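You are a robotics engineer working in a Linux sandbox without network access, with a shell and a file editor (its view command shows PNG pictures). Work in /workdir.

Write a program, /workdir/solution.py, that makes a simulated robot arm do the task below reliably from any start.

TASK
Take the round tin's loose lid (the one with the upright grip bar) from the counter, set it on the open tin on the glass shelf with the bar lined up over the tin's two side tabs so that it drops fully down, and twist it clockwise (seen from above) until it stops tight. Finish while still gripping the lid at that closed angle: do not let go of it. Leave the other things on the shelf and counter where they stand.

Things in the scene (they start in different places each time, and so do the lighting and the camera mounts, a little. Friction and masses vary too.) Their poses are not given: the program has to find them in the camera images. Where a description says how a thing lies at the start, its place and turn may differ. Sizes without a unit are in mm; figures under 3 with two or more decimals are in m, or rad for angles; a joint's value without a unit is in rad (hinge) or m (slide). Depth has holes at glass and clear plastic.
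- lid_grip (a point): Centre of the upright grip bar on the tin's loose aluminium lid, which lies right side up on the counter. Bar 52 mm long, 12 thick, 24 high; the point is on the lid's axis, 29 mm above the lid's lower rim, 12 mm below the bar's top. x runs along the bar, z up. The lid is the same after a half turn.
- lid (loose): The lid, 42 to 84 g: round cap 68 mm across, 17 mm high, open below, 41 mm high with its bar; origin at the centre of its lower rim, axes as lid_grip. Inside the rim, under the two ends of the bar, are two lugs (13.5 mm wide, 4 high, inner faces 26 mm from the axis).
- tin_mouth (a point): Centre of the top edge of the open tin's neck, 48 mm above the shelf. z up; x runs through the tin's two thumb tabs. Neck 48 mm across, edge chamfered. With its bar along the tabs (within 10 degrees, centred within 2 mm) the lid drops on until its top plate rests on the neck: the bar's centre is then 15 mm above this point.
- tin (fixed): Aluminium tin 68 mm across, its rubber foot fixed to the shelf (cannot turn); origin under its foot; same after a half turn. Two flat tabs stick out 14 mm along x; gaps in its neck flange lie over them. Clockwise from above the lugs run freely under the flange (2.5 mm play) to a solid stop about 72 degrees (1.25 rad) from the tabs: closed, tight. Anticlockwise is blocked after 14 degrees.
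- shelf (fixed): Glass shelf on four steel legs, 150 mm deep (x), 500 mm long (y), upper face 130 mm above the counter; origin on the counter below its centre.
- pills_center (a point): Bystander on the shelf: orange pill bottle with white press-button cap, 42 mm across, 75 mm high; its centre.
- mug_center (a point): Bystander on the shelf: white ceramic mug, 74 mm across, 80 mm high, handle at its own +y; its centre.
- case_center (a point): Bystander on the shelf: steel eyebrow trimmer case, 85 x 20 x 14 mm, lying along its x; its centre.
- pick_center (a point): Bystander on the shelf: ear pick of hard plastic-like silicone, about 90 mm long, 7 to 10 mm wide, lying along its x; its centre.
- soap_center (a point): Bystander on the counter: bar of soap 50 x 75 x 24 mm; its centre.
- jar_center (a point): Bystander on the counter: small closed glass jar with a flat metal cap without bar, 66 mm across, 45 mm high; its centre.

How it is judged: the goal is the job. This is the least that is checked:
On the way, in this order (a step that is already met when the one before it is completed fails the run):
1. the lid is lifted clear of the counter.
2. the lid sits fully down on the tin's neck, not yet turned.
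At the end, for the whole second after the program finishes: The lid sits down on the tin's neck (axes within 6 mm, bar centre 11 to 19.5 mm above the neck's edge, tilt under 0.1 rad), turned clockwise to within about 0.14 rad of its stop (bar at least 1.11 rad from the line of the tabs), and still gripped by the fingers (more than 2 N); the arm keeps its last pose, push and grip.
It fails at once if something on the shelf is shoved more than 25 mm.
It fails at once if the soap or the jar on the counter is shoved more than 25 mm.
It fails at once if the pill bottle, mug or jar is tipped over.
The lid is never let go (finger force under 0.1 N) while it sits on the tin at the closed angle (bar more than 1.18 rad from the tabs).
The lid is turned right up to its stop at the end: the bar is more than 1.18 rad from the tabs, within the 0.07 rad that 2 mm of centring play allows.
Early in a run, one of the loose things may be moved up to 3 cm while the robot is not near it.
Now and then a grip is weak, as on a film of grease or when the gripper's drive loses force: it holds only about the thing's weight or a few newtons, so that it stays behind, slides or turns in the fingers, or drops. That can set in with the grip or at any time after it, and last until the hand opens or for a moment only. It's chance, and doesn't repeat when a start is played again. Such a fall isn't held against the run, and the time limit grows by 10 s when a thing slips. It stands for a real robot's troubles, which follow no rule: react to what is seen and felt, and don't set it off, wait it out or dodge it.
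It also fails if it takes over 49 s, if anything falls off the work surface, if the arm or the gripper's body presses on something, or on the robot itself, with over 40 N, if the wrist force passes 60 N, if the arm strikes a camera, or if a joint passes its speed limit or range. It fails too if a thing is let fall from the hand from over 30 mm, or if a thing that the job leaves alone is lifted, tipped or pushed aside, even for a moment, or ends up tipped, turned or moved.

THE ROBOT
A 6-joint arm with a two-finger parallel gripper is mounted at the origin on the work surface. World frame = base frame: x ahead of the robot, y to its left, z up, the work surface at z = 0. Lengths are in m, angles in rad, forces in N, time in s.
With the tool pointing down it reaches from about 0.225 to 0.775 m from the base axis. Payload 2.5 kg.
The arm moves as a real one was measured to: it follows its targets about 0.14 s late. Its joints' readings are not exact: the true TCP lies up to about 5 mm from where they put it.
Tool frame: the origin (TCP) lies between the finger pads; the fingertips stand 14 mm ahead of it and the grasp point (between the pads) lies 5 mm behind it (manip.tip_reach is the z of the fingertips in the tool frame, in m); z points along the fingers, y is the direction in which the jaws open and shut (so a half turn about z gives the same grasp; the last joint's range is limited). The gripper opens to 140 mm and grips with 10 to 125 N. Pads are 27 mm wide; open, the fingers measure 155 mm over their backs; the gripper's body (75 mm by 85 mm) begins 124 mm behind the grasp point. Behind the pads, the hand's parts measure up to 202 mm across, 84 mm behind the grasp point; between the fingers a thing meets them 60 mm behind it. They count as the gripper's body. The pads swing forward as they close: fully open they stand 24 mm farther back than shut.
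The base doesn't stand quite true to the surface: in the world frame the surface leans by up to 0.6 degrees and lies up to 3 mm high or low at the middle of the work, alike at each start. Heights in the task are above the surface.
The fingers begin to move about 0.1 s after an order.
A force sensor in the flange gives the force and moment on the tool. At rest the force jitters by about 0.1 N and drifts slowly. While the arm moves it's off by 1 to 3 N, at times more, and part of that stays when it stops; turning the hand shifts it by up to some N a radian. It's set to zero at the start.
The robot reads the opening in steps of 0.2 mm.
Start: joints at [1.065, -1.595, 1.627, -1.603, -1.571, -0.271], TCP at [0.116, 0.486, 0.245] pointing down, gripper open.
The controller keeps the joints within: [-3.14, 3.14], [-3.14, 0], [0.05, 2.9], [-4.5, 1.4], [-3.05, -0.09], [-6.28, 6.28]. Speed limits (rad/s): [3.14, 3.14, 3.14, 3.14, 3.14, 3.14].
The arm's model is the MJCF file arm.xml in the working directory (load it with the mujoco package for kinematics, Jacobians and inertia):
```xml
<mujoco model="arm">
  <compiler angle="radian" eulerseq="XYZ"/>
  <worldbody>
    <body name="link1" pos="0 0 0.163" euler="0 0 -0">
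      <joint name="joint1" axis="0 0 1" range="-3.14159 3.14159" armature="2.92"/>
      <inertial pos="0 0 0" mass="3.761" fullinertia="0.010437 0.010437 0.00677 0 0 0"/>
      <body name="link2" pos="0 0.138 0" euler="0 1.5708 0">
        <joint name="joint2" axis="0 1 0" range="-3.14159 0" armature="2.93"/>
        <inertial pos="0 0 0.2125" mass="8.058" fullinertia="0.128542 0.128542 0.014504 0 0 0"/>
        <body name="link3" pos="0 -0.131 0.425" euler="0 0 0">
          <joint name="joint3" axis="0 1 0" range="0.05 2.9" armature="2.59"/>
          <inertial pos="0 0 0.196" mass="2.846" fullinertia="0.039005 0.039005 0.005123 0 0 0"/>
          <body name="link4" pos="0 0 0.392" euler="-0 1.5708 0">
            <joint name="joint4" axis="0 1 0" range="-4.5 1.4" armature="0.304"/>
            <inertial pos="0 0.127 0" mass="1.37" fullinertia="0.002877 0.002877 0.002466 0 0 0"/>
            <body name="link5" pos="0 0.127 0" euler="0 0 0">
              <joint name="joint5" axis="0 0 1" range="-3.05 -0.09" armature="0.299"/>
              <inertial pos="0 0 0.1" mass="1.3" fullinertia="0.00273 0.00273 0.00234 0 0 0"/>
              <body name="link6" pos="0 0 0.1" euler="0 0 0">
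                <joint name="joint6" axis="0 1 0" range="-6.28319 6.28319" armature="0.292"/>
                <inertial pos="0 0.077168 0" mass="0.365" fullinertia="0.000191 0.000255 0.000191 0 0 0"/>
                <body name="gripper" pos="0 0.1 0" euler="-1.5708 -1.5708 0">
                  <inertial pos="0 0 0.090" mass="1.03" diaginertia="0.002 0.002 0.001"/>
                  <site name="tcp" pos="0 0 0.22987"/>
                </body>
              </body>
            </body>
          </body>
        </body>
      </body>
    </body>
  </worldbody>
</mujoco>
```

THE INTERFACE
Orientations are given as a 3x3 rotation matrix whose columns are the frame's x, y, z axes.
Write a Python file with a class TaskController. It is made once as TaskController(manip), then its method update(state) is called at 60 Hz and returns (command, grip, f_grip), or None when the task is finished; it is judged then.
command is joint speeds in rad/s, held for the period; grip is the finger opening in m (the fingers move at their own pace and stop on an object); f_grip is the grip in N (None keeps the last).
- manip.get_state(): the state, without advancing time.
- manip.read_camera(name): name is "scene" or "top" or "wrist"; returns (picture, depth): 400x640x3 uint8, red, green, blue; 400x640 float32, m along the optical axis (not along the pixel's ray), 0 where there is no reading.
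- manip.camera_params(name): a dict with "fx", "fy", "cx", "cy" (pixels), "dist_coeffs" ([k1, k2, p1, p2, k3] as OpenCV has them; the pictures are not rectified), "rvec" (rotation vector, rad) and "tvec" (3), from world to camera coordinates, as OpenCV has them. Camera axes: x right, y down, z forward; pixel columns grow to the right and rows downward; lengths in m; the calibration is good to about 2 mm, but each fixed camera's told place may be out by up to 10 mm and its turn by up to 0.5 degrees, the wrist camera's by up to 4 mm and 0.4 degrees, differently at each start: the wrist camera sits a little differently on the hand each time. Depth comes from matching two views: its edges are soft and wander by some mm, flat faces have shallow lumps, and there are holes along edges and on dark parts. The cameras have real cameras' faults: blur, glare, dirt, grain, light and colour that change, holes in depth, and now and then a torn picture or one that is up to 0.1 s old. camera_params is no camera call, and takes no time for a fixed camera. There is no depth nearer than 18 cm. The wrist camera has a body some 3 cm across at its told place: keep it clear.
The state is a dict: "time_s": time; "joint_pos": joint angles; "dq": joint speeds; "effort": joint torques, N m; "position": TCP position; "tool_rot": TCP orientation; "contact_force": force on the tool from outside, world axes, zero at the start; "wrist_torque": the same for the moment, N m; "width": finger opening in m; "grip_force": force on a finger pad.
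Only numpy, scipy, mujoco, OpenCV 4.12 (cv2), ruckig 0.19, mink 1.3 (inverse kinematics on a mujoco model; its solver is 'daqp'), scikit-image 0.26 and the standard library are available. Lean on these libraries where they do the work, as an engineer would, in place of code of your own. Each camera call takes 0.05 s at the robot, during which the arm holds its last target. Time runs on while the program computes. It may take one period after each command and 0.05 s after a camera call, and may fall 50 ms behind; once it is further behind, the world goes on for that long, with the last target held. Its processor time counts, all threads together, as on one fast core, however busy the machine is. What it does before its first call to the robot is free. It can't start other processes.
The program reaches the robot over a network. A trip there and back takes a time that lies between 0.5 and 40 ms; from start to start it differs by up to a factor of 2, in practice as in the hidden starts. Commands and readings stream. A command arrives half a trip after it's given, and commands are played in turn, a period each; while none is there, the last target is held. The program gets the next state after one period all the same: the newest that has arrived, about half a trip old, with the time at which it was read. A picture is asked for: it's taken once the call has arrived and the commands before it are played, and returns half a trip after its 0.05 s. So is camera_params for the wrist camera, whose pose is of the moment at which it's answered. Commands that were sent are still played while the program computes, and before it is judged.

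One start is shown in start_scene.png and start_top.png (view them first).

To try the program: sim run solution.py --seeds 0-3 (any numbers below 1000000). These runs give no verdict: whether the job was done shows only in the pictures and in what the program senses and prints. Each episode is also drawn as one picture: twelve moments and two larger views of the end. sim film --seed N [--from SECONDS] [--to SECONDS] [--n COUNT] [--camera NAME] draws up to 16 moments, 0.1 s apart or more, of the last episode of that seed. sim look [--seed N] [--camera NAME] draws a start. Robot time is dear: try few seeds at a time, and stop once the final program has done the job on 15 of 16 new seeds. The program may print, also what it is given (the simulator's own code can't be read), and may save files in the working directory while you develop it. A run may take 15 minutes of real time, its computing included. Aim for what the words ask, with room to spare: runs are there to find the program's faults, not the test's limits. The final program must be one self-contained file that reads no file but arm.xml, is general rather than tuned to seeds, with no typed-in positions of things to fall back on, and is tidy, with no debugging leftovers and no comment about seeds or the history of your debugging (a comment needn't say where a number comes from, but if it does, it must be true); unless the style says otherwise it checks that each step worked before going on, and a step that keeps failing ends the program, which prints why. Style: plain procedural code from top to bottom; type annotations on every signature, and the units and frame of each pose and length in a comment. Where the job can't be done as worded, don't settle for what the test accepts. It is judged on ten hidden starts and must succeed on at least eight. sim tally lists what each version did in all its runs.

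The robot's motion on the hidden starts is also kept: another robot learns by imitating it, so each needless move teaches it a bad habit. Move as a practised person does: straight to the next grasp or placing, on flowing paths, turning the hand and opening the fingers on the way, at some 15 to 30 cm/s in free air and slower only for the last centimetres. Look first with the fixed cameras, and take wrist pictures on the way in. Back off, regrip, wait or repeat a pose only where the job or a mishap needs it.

View /workdir/start_scene.png

View /workdir/start_top.png

```bash
cd /workdir; ls -la; cat arm.xml; sim --help; which python python3; nproc
```

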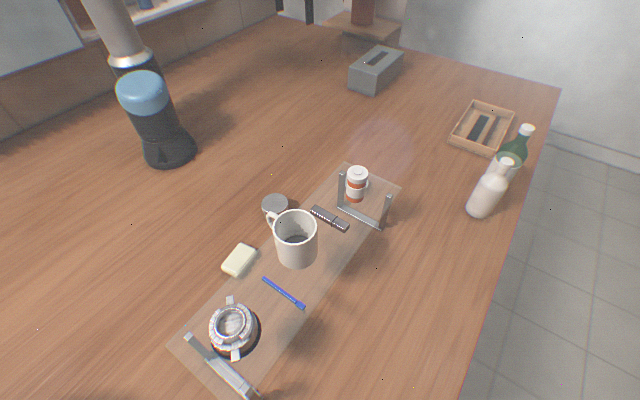

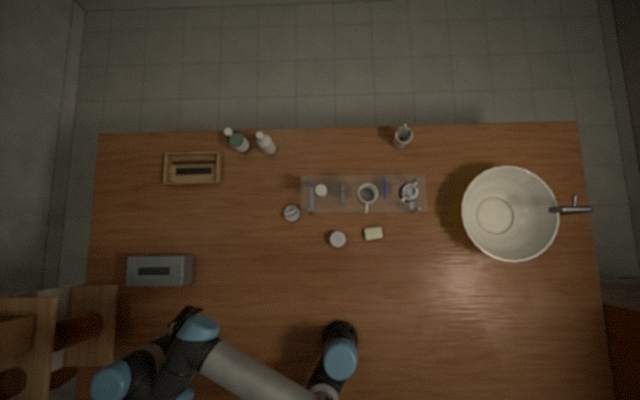

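```text
total 792
drwxr-xr-x  3 agent agent   4096 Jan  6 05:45 .
drwxr-xr-x 23 root  root    4096 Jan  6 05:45 ..
-rw-r--r--  1 agent agent   1910 Jan  1  1970 arm.xml
drwxr-xr-x  2 agent agent   4096 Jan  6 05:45 pics
-rw-r--r--  1 agent agent 452523 Jan  1  1970 start_scene.png
-rw-r--r--  1 agent agent 336157 Jan  1  1970 start_top.png
<mujoco model="arm">
  <compiler angle="radian" eulerseq="XYZ"/>
  <worldbody>
    <body name="link1" pos="0 0 0.163" euler="0 0 -0">
      <joint name="joint1" axis="0 0 1" range="-3.14159 3.14159" armature="2.92"/>
      <inertial pos="0 0 0" mass="3.761" fullinertia="0.010437 0.010437 0.00677 0 0 0"/>
      <body name="link2" pos="0 0.138 0" euler="0 1.5708 0">
        <joint name="joint2" axis="0 1 0" range="-3.14159 0" armature="2.93"/>
        <inertial pos="0 0 0.2125" mass="8.058" fullinertia="0.128542 0.128542 0.014504 0 0 0"/>
        <body name="link3" pos="0 -0.131 0.425" euler="0 0 0">
          <joint name="joint3" axis="0 1 0" range="0.05 2.9" armature="2.59"/>
          <inertial pos="0 0 0.196" mass="2.846" fullinertia="0.039005 0.039005 0.005123 0 0 0"/>
          <body name="link4" pos="0 0 0.392" euler="-0 1.5708 0">
            <joint name="joint4" axis="0 1 0" range="-4.5 1.4" armature="0.304"/>
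            <inertial pos="0 0.127 0" mass="1.37" fullinertia="0.002877 0.002877 0.002466 0 0 0"/>
            <body name="link5" pos="0 0.127 0" euler="0 0 0">
              <joint name="joint5" axis="0 0 1" range="-3.05 -0.09" armature="0.299"/>
              <inertial pos="0 0 0.1" mass="1.3" fullinertia="0.00273 0.00273 0.00234 0 0 0"/>
              <body name="link6" pos="0 0 0.1" euler="0 0 0">
                <joint name="joint6" axis="0 1 0" range="-6.28319 6.28319" armature="0.292"/>
                <inertial pos="0 0.077168 0" mass="0.365" fullinertia="0.000191 0.000255 0.000191 0 0 0"/>
                <body name="gripper" pos="0 0.1 0" euler="-1.5708 -1.5708 0">
                  <inertial pos="0 0 0.090" mass="1.03" diaginertia="0.002 0.002 0.001"/>
                  <site name="tcp" pos="0 0 0.22987"/>
                </body>
              </body>
            </body>
          </body>
        </body>
      </body>
    </body>
  </worldbody>
</mujoco>usage: sim [-h] {run,look,film,tally} ...

positional arguments:
  {run,look,film,tally}

options:
  -h, --help            show this help message and exit
/bin/python
/bin/python3
4
```

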